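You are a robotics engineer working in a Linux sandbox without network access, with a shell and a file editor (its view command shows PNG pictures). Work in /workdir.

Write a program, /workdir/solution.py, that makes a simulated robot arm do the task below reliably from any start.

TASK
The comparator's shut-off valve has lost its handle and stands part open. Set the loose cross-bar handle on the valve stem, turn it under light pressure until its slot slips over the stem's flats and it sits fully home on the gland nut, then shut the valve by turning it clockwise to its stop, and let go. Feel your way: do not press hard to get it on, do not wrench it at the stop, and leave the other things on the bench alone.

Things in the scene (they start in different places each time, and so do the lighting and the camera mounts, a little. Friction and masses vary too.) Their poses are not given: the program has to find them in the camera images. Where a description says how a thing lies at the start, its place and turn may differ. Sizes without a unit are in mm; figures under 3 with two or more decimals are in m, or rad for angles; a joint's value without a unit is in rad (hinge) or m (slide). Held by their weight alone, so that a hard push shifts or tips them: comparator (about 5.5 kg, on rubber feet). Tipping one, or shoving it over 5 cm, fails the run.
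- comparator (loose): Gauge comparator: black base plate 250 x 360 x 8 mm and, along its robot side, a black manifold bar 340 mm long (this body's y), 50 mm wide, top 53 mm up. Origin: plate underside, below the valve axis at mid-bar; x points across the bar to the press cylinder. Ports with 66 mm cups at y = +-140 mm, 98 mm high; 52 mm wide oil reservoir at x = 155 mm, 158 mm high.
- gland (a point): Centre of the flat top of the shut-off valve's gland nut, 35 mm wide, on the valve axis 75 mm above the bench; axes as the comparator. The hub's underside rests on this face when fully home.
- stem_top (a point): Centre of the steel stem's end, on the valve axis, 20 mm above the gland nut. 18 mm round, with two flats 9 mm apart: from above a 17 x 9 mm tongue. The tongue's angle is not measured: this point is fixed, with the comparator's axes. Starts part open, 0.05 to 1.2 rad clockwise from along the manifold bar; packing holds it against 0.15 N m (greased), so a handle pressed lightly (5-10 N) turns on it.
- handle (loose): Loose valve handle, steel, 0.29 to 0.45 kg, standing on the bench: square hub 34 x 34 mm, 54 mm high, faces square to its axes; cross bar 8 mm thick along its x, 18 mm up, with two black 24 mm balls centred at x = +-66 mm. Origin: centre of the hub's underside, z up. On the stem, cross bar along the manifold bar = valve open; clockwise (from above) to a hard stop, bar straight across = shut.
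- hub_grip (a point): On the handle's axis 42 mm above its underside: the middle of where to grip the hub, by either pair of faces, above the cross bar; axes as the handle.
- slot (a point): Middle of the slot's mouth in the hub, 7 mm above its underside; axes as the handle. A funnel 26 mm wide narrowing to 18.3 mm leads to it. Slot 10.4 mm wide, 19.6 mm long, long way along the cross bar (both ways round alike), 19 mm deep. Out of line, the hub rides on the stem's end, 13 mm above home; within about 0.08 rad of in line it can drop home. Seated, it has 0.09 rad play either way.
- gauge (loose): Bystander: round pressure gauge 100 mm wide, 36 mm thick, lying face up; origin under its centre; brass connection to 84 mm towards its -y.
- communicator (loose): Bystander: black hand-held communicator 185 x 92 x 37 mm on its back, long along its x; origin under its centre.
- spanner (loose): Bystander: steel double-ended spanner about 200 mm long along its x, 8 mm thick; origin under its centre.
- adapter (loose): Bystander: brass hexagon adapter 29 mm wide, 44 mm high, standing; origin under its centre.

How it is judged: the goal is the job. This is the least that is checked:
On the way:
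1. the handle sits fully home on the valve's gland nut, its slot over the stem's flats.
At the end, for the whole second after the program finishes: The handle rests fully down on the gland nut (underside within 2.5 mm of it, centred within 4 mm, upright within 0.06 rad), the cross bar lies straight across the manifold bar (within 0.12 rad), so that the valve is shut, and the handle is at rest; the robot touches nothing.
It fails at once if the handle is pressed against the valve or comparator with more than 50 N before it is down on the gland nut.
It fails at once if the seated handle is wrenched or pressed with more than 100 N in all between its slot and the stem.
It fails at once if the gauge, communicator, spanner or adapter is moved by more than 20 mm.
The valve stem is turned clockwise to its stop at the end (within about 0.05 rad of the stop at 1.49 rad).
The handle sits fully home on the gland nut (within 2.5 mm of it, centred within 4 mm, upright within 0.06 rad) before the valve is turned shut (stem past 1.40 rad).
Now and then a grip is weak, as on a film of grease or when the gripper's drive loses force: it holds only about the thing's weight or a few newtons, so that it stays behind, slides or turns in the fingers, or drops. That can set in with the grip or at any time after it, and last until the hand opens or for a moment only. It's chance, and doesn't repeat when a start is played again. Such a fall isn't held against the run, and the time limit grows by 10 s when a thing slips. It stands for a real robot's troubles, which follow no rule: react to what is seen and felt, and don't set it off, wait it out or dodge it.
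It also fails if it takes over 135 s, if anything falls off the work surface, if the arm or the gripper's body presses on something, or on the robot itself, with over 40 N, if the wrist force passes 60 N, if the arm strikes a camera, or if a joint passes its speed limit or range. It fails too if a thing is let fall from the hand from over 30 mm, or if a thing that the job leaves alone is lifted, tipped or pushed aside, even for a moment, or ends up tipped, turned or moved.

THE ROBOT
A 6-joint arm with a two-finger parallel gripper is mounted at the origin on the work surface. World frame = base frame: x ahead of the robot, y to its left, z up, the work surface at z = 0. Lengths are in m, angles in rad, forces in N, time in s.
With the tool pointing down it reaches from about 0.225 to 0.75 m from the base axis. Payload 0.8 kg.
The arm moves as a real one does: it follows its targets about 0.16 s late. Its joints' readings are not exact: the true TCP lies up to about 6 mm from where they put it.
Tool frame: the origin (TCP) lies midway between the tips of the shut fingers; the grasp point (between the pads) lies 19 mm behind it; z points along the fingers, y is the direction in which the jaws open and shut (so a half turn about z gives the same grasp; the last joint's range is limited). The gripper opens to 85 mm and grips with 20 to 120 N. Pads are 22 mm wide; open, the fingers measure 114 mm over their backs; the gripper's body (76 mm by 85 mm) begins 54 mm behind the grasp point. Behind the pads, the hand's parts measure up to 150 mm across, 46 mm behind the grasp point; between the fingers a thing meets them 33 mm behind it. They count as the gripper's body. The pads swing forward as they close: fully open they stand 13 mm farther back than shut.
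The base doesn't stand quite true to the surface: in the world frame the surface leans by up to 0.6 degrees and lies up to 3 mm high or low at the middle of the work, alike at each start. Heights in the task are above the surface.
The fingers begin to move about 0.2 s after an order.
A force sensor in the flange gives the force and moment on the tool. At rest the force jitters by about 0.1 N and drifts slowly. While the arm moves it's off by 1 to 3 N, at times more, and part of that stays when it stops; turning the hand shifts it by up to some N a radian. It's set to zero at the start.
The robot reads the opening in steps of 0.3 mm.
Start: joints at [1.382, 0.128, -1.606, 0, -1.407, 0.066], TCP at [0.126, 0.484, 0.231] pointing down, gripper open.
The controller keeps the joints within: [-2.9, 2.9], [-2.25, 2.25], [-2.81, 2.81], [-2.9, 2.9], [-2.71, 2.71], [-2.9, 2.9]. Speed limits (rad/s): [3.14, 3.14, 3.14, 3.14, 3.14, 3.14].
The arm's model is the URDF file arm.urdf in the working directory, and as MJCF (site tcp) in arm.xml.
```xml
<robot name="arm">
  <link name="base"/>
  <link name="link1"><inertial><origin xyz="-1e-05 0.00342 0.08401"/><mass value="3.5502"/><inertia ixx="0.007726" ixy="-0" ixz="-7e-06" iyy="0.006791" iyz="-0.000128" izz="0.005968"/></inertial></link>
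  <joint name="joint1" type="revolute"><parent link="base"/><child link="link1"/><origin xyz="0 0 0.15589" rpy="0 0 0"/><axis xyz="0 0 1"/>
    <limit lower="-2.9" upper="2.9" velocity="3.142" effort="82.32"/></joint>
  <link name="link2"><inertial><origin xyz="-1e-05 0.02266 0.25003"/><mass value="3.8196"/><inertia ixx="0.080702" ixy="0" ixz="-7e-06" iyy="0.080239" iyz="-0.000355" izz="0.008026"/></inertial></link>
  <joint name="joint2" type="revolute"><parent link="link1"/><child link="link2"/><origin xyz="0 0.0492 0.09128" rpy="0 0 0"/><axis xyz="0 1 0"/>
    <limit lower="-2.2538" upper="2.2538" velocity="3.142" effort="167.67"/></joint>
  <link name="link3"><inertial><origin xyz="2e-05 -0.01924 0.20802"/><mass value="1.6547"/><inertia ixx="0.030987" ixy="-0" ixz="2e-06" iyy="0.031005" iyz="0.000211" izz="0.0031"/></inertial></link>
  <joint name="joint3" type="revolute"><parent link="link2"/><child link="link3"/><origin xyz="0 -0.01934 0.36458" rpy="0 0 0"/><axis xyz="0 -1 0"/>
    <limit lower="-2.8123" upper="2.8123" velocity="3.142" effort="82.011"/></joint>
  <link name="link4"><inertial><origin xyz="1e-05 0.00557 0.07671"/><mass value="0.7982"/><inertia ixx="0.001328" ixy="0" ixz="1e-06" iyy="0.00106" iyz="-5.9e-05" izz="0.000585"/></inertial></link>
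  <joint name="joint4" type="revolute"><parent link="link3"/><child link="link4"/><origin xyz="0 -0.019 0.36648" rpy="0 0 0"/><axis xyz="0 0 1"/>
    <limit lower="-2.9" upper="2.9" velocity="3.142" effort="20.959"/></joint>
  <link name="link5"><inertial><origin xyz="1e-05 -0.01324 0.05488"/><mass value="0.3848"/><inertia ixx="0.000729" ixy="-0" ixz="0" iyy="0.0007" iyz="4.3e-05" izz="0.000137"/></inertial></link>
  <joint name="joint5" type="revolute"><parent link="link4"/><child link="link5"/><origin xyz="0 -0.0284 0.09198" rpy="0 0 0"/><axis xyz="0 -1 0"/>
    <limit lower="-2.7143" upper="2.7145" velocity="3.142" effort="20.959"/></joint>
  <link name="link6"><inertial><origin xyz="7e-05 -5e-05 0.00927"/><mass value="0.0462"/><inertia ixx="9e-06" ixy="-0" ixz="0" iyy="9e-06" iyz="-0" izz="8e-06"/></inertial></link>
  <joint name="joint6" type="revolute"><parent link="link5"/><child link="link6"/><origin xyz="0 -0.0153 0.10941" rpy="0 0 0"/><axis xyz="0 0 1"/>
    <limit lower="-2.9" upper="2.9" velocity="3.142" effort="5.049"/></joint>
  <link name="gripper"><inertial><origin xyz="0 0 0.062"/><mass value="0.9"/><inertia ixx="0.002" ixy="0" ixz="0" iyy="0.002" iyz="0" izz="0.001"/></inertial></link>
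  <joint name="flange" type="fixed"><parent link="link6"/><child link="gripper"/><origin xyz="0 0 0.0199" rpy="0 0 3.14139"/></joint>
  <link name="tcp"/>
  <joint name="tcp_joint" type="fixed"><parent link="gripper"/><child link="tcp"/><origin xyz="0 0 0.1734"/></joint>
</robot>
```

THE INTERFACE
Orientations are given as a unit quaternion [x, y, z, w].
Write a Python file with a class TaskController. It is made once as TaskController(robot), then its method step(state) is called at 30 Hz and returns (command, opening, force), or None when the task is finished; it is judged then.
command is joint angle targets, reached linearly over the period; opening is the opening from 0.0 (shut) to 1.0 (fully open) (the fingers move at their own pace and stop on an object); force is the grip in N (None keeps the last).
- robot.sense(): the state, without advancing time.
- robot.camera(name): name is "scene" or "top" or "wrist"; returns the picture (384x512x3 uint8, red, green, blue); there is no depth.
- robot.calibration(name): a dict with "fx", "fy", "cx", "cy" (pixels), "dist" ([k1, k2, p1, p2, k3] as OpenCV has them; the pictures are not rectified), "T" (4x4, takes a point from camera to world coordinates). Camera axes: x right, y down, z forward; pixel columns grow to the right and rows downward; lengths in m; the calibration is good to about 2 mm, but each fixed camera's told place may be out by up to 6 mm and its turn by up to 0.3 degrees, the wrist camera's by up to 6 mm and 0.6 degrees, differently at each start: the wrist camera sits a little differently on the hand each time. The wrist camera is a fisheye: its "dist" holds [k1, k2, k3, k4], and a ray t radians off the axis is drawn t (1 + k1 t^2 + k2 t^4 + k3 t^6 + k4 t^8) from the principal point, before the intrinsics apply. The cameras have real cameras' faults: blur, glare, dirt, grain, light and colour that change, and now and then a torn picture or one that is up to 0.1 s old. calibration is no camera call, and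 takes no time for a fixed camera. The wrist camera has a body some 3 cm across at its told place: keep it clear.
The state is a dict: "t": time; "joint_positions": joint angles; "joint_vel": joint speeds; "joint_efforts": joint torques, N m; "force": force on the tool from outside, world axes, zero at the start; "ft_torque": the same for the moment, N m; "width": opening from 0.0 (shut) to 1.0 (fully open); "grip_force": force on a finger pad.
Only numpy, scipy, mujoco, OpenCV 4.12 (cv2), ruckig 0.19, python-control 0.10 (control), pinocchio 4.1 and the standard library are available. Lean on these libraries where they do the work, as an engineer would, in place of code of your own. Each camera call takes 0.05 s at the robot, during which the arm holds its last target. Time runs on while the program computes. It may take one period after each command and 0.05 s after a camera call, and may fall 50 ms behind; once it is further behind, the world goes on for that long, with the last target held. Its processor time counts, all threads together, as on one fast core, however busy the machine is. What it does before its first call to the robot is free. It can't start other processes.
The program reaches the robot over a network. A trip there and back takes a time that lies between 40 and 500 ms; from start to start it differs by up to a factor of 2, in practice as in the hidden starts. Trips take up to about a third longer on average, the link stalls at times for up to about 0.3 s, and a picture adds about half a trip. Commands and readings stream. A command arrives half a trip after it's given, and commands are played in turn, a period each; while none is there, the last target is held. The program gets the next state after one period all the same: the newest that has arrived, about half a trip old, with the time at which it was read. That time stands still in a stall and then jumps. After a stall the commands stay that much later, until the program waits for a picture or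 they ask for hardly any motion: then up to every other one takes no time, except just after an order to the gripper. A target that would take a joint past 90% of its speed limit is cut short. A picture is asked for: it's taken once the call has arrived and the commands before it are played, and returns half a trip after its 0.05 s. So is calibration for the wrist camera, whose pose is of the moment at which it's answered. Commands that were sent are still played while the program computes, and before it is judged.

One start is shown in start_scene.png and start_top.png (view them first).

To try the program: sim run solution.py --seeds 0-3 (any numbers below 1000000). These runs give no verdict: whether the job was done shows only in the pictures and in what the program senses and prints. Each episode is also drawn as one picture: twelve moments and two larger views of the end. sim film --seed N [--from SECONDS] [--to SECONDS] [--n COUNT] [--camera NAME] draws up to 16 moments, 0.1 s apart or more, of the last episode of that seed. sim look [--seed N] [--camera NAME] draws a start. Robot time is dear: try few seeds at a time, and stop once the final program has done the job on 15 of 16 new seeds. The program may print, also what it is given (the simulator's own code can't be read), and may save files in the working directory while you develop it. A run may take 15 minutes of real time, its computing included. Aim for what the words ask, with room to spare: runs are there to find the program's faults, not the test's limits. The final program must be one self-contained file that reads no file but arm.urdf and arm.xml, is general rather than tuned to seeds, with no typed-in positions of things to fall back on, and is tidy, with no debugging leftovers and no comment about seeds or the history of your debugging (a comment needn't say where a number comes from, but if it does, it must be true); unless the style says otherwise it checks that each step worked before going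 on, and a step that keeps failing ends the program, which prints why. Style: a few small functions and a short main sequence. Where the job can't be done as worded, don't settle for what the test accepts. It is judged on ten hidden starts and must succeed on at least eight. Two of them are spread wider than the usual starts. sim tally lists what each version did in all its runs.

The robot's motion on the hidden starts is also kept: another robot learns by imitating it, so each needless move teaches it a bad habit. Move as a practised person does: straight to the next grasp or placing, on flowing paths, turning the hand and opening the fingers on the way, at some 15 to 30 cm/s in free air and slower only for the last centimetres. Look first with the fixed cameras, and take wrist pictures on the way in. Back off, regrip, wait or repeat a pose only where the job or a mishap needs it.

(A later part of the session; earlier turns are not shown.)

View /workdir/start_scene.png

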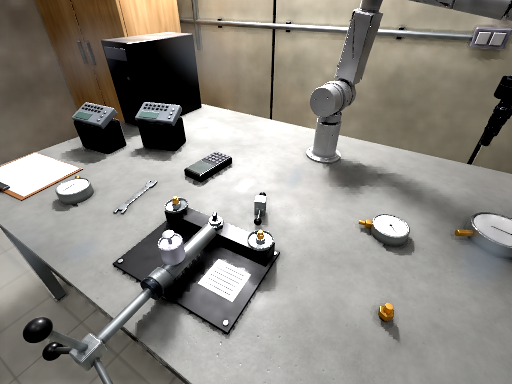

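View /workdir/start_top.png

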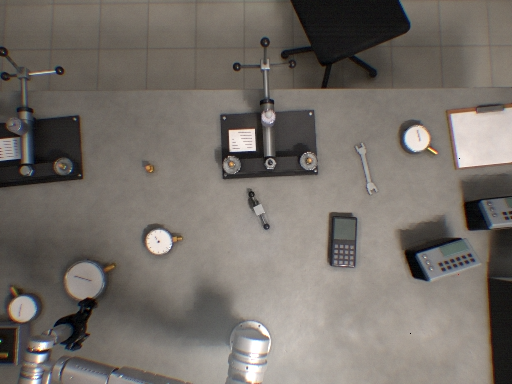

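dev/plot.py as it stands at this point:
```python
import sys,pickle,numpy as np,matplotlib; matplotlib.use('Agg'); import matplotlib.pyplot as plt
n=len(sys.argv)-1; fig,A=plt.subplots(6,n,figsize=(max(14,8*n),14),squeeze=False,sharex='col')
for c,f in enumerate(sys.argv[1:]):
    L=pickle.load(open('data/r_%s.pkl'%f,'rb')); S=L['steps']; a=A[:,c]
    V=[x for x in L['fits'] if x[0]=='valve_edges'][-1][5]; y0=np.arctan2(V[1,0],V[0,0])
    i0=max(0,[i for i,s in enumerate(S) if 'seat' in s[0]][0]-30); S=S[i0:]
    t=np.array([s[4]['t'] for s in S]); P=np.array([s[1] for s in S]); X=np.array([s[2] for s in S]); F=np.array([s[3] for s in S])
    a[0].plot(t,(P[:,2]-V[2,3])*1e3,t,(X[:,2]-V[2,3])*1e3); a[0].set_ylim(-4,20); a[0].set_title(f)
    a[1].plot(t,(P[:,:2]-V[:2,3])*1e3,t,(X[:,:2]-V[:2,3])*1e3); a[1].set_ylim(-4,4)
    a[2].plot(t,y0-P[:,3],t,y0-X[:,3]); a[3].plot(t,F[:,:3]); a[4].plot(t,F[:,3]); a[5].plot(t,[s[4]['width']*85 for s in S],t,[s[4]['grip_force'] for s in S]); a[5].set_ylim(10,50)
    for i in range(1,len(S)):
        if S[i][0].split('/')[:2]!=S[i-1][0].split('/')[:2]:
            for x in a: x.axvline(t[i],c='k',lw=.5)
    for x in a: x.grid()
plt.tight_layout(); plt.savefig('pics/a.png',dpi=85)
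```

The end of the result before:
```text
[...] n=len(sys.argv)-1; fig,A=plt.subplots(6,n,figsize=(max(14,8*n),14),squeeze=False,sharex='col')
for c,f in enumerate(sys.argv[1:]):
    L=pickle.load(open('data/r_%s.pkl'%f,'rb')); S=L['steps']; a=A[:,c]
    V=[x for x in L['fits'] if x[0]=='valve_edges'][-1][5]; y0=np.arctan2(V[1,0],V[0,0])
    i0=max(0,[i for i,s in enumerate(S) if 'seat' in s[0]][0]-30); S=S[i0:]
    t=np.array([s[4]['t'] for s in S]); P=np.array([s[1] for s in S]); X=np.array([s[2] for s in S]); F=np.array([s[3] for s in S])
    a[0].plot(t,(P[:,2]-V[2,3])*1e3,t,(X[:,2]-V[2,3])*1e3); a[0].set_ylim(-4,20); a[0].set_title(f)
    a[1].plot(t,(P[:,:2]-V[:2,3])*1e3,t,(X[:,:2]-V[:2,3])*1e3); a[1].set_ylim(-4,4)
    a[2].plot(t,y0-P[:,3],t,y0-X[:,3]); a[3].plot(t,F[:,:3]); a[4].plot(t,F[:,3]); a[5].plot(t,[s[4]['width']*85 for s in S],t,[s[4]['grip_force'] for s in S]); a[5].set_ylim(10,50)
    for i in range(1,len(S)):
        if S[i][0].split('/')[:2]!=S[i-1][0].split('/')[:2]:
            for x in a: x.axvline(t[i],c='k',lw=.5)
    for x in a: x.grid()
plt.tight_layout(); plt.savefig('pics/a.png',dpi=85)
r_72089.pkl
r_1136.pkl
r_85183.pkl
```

```bash
cd /workdir && python3 dev/plot.py 1136 72089
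```

View /workdir/pics/a.png

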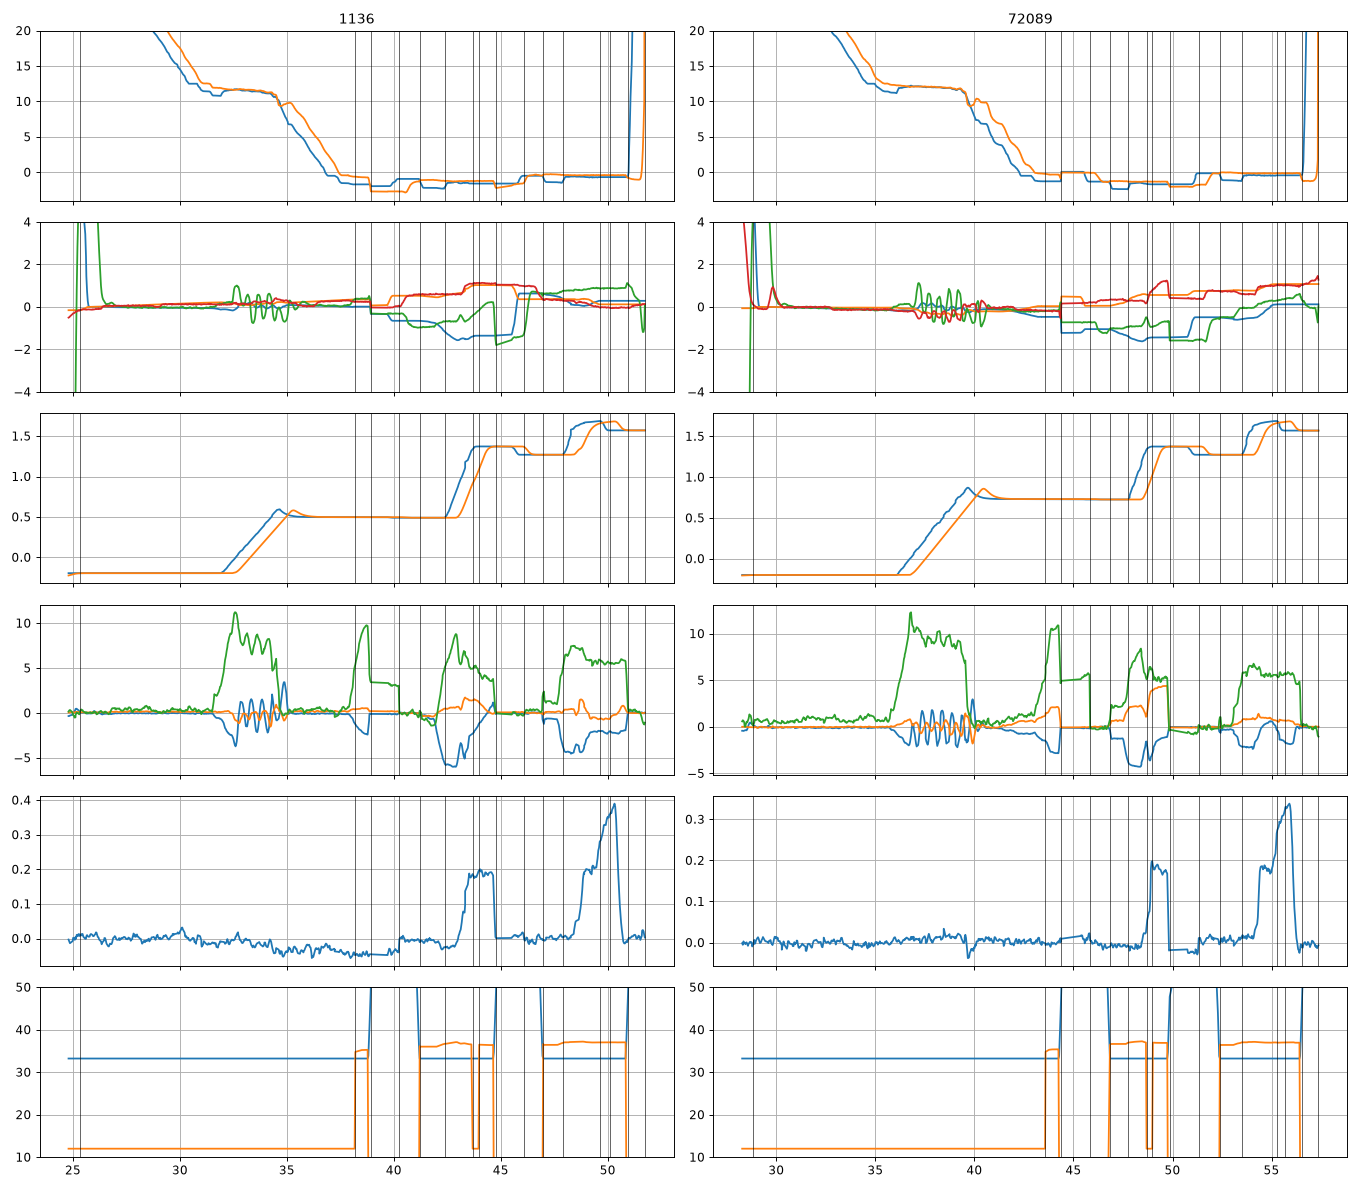

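```bash
cd /workdir && grep -n "DBG\|seed" solution.py; md5sum solution.py; sim run solution.py --seeds 100-107 2>&1
```

```text
289:    d = differential_evolution(cost, [(-s, s) for s in span], popsize=25, maxiter=35, tol=0, seed=0,
1b49d4e219df7591dcf179e95563f358  solution.py
seed 100: ran (27.08 s, 0.68 s of it while the program computed)
  peaks (forces smoothed over 0.04 s; joint_speed as a share of its limit): {'wrist_N': 6.76, 'joint_speed': 0.66}
  printed:
    The handle is home and the valve is shut.
seed 101: ran (29.92 s, 0.64 s of it while the program computed)
  peaks (forces smoothed over 0.04 s; joint_speed as a share of its limit): {'wrist_N': 7.41, 'joint_speed': 0.49}
  printed:
    The handle is home and the valve is shut.
seed 102: ran (28.12 s, 0.63 s of it while the program computed)
  peaks (forces smoothed over 0.04 s; joint_speed as a share of its limit): {'wrist_N': 7.63, 'joint_speed': 0.59}
  printed:
    The handle is home and the valve is shut.
seed 103: ran (25.01 s, 0.7 s of it while the program computed)
  peaks (forces smoothed over 0.04 s; joint_speed as a share of its limit): {'wrist_N': 8.04, 'joint_speed': 0.37}
  printed:
    The handle is home and the valve is shut.
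seed 104: ran (28.21 s, 0.58 s of it while the program computed)
  peaks (forces smoothed over 0.04 s; joint_speed as a share of its limit): {'wrist_N': 8.15, 'joint_speed': 0.27}
  printed:
    The handle is home and the valve is shut.
seed 105: ran (27.48 s, 0.6 s of it while the program computed)
  peaks (forces smoothed over 0.04 s; joint_speed as a share of its limit): {'wrist_N': 7.19, 'joint_speed': 0.35}
  printed:
    The handle is home and the valve is shut.
seed 106: ran (25.64 s, 0.56 s of it while the program computed)
  peaks (forces smoothed over 0.04 s; joint_speed as a share of its limit): {'wrist_N': 11.43, 'joint_speed': 0.3}
  printed:
    The handle is home and the valve is shut.
seed 107: ran (27.25 s, 0.65 s of it while the program computed)
  peaks (forces smoothed over 0.04 s; joint_speed as a share of its limit): {'wrist_N': 8.45, 'joint_speed': 0.62}
  printed:
    The handle is home and the valve is shut.
seed 100 drawn, picture: /workdir/pics/film_65_100.png
seed 101 drawn, picture: /workdir/pics/film_65_101.png
seed 102 drawn, picture: /workdir/pics/film_65_102.png
seed 103 drawn, picture: /workdir/pics/film_65_103.png
seed 104 drawn, picture: /workdir/pics/film_65_104.png
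seed 105 drawn, picture: /workdir/pics/film_65_105.png
seed 106 drawn, picture: /workdir/pics/film_65_106.png
seed 107 drawn, picture: /workdir/pics/film_65_107.png
8 run
```

```bash
cd /workdir && sim run solution.py --seeds 108-115 2>&1
```

View /workdir/pics/film_65_100.png

```text
seed 108: ran (25.47 s, 0.62 s of it while the program computed)
  peaks (forces smoothed over 0.04 s; joint_speed as a share of its limit): {'wrist_N': 7.75, 'joint_speed': 0.37}
  printed:
    The handle is home and the valve is shut.
seed 109: ran (28.93 s, 0.86 s of it while the program computed)
  peaks (forces smoothed over 0.04 s; joint_speed as a share of its limit): {'wrist_N': 7.77, 'joint_speed': 0.3}
  printed:
    The handle is home and the valve is shut.
seed 110: ran (28.99 s, 0.62 s of it while the program computed)
  peaks (forces smoothed over 0.04 s; joint_speed as a share of its limit): {'wrist_N': 7.91, 'joint_speed': 0.29}
  printed:
    The handle is home and the valve is shut.
seed 111: ran (27.02 s, 0.8 s of it while the program computed)
  peaks (forces smoothed over 0.04 s; joint_speed as a share of its limit): {'wrist_N': 7.37, 'joint_speed': 0.58}
  printed:
    The handle is home and the valve is shut.
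seed 112: ran (30.13 s, 0.95 s of it while the program computed)
  peaks (forces smoothed over 0.04 s; joint_speed as a share of its limit): {'wrist_N': 7.51, 'joint_speed': 0.56}
  printed:
    At 8.6 s: the handle is slipping.
    The handle is home and the valve is shut.
seed 113: ran (25.04 s, 0.67 s of it while the program computed)
  peaks (forces smoothed over 0.04 s; joint_speed as a share of its limit): {'wrist_N': 8.32, 'joint_speed': 0.45}
  printed:
    The handle is home and the valve is shut.
seed 114: ran (24.85 s, 0.8 s of it while the program computed)
  peaks (forces smoothed over 0.04 s; joint_speed as a share of its limit): {'wrist_N': 6.33, 'joint_speed': 0.5}
  printed:
    The handle is home and the valve is shut.
seed 115: ran (25.59 s, 0.62 s of it while the program computed)
  peaks (forces smoothed over 0.04 s; joint_speed as a share of its limit): {'wrist_N': 8.42, 'joint_speed': 0.54}
  printed:
    The handle is home and the valve is shut.
seed 108 drawn, picture: /workdir/pics/film_73_108.png
seed 109 drawn, picture: /workdir/pics/film_73_109.png
seed 110 drawn, picture: /workdir/pics/film_73_110.png
seed 111 drawn, picture: /workdir/pics/film_73_111.png
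seed 112 drawn, picture: /workdir/pics/film_73_112.png
seed 113 drawn, picture: /workdir/pics/film_73_113.png
seed 114 drawn, picture: /workdir/pics/film_73_114.png
seed 115 drawn, picture: /workdir/pics/film_73_115.png
8 run
```

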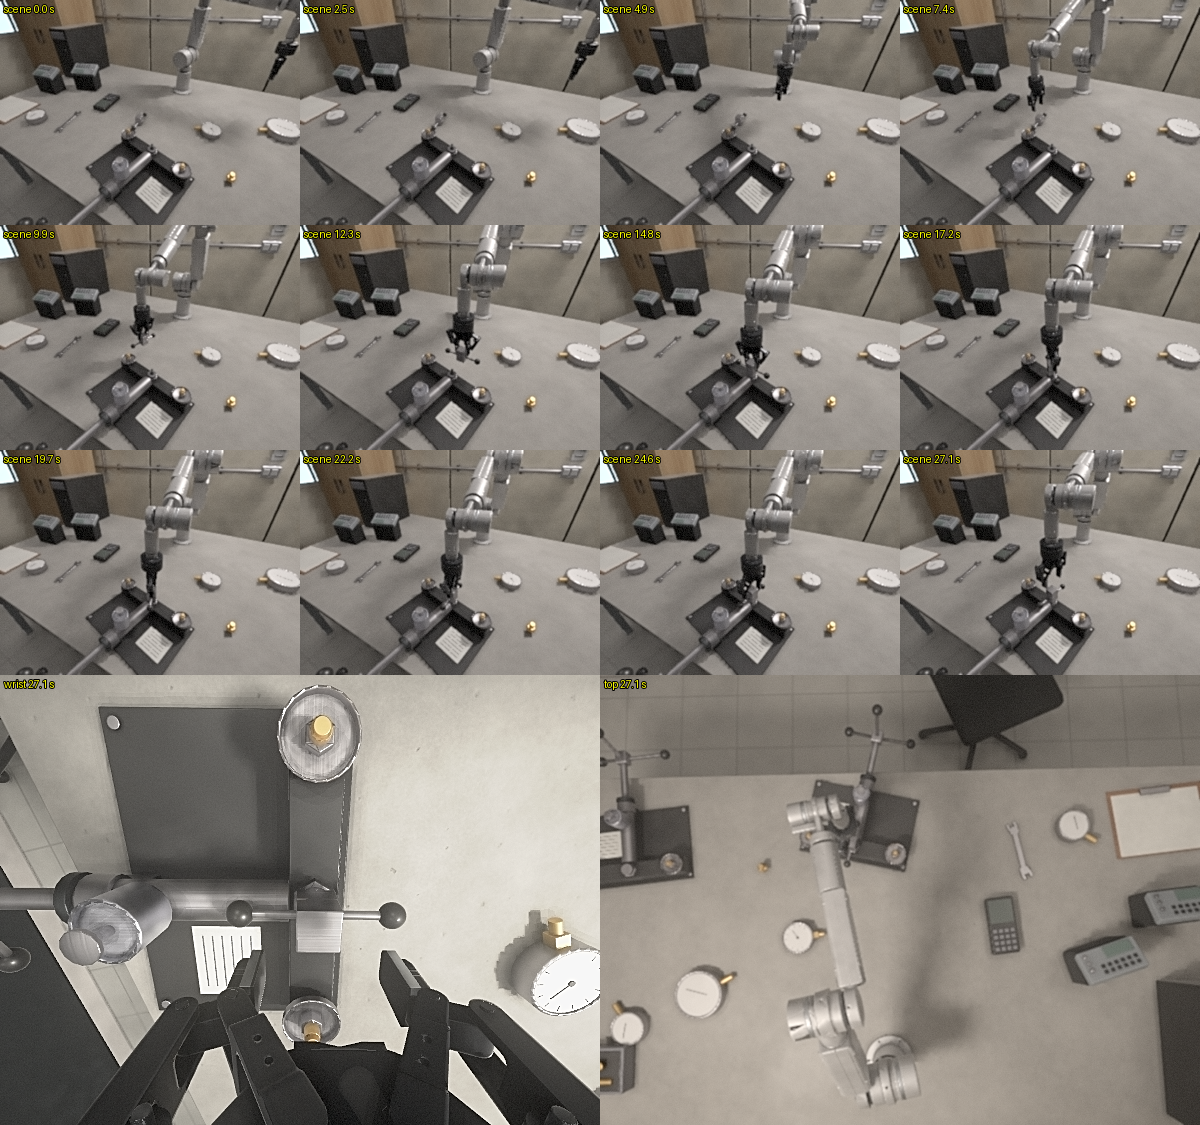

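```bash
cd /workdir && python3 - <<'E'
import cv2,numpy as np,glob
ims=[]
for s in range(100,116):
    im=cv2.imread(glob.glob('pics/film_*_%d.png'%s)[0])[675:,:600]
    im=cv2.resize(im[60:420,100:520],(420,360)); cv2.putText(im,str(s),(5,25),0,.8,(0,0,255),2); ims.append(im)
cv2.imwrite('pics/ends.png',np.vstack([np.hstack(ims[i:i+4]) for i in range(0,16,4)]))
E
sim tally | tail -15; md5sum solution.py
```

View /workdir/pics/ends.png

View /workdir/pics/film_73_112.png

```text
versions 1-5: 20 runs
version 6, dev/dbg.py: 1 runs, on seeds 2; peak wrist force 9 N, highest fall 0 mm, largest shift of a thing to be left alone 0 mm
version 7, dev/dbg.py: 4 runs, on seeds 5-8; peak wrist force 11 N, highest fall 0 mm, largest shift of a thing to be left alone 0 mm
version 8, dev/dbg.py: 4 runs, on seeds 7-10; peak wrist force 9 N, highest fall 0 mm, largest shift of a thing to be left alone 0 mm
version 9, dev/dbg.py: 3 runs, on seeds 11-13; peak wrist force 17 N, highest fall 93 mm, largest shift of a thing to be left alone 0 mm
version 10, dev/dbg.py: 4 runs, on seeds 11-14; peak wrist force 30 N, highest fall 72 mm, largest shift of a thing to be left alone 0 mm
version 11, dev/dbg.py: 3 runs, on seeds 11-12,14; peak wrist force 12 N, highest fall 82 mm, largest shift of a thing to be left alone 0 mm
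version 12, dev/dbg.py: 8 runs, on seeds 20-27; peak wrist force 9 N, highest fall 0 mm, largest shift of a thing to be left alone 0 mm
version 13, dev/dbg.py: 3 runs, on seeds 7,22,27; peak wrist force 13 N, highest fall 36 mm, largest shift of a thing to be left alone 0 mm
version 14, dev/dbg.py: 3 runs, on seeds 7,22,27; peak wrist force 8 N, highest fall 0 mm, largest shift of a thing to be left alone 0 mm
version 15, dev/dbg.py: 2 runs, on seeds 30-31; peak wrist force 17 N, highest fall 0 mm, largest shift of a thing to be left alone 0 mm
version 16, dev/dbg.py: 2 runs, on seeds 30-31; peak wrist force 17 N, highest fall 0 mm, largest shift of a thing to be left alone 0 mm
version 17, solution.py as it stands: 16 runs, on seeds 100-115; peak wrist force 11 N, highest fall 0 mm, largest shift of a thing to be left alone 0 mm
1b49d4e219df7591dcf179e95563f358  solution.py
```

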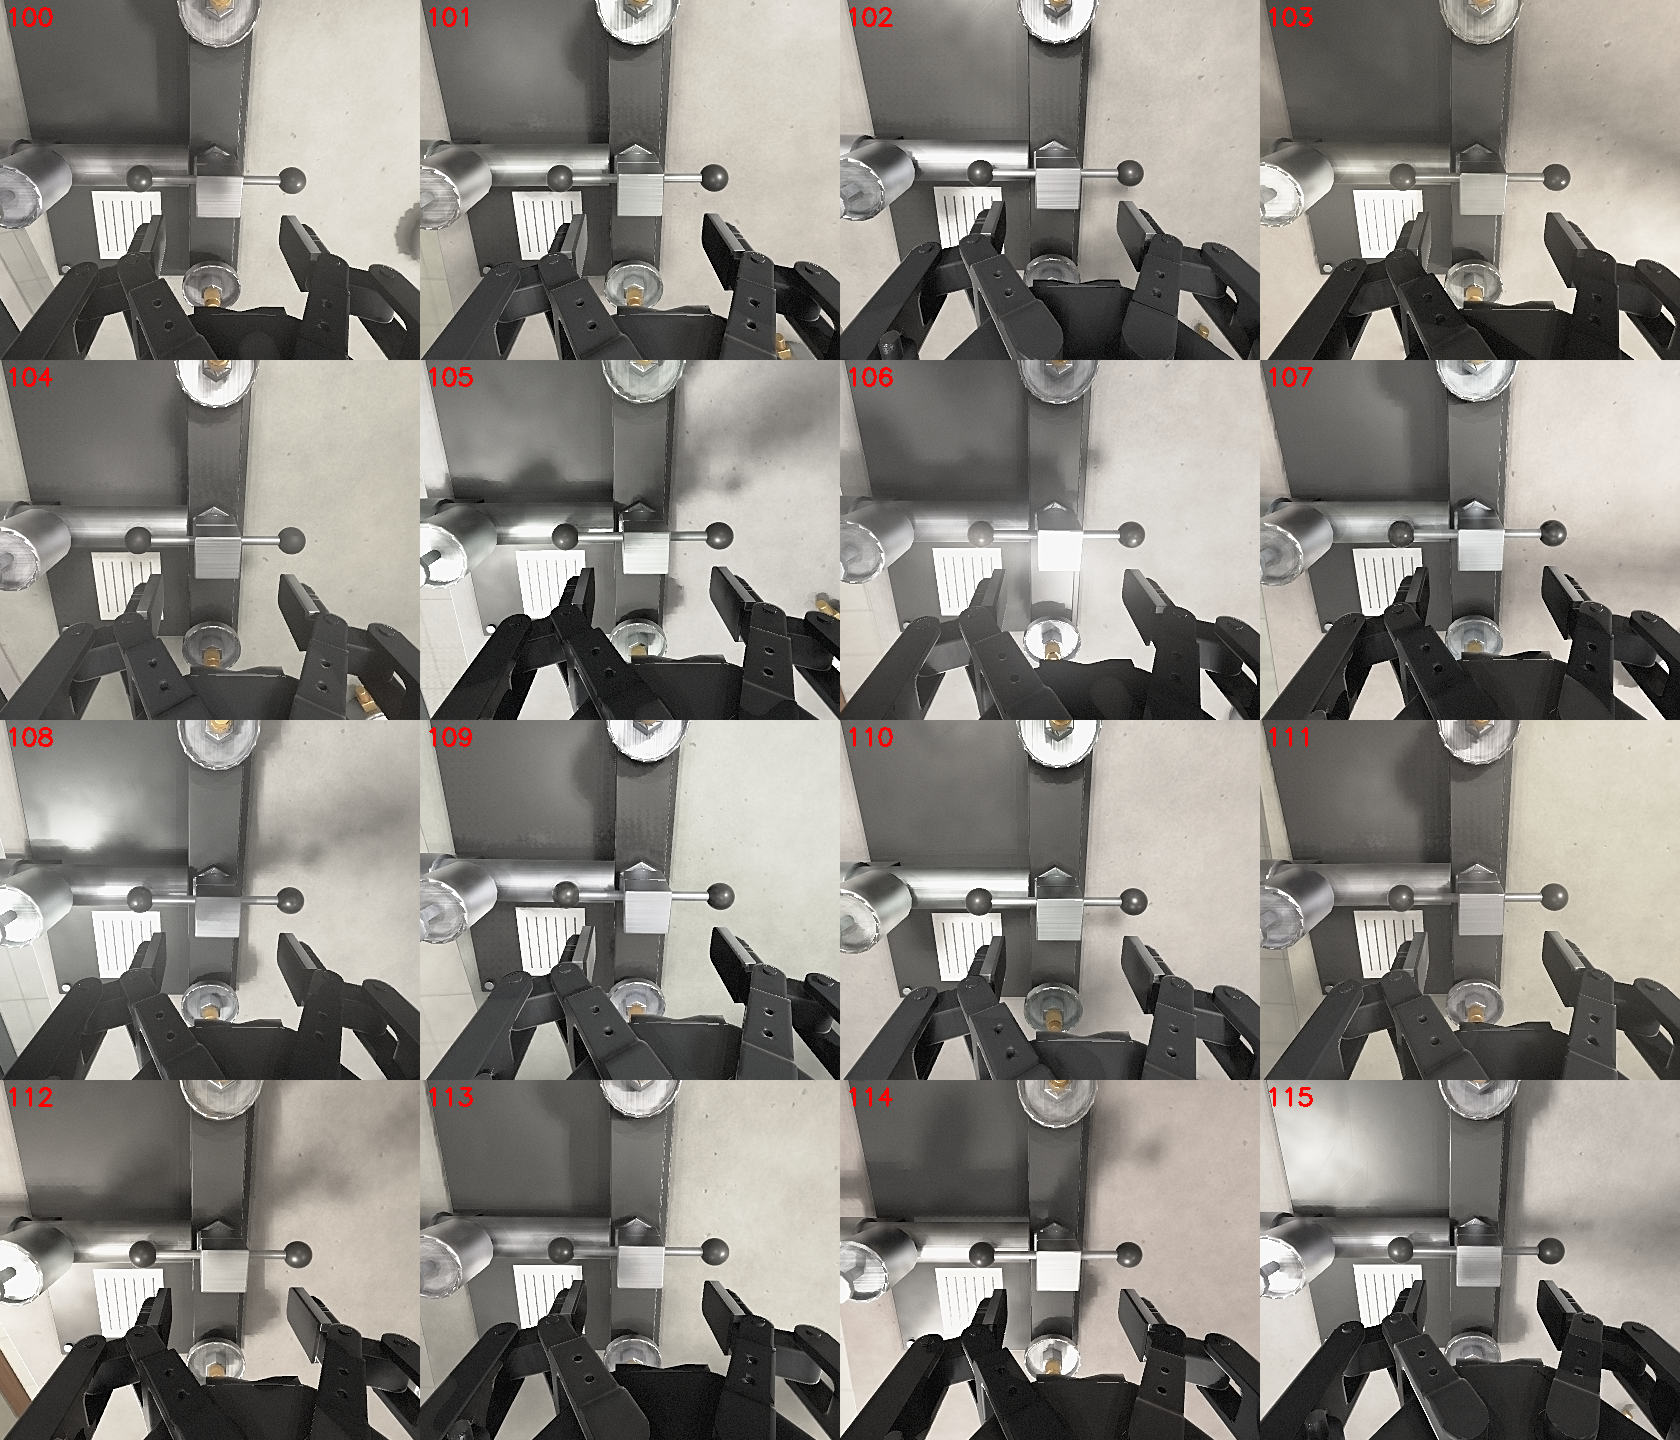

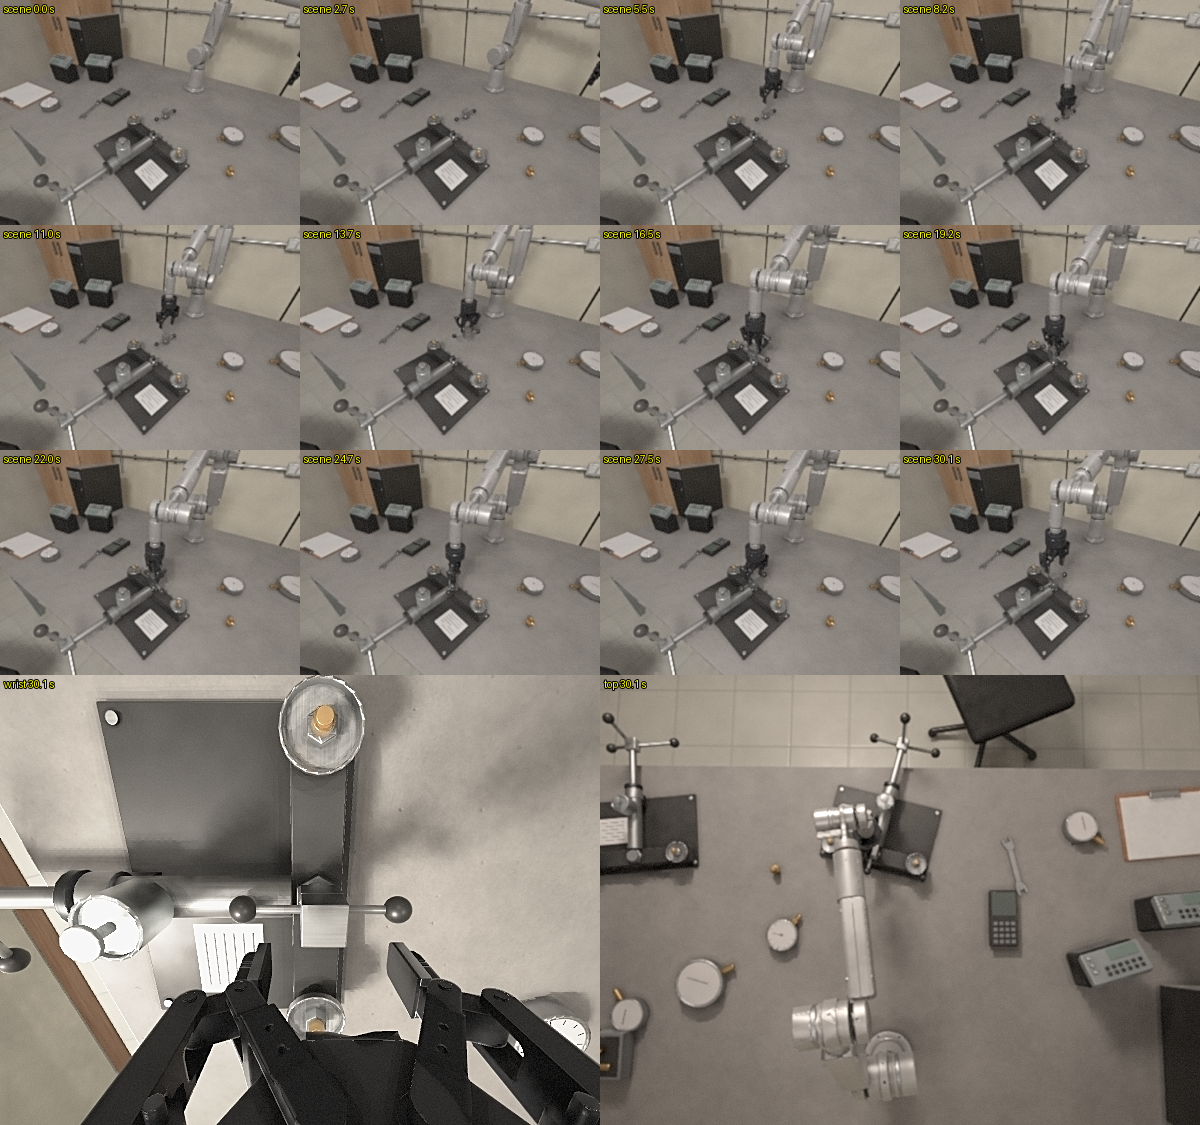

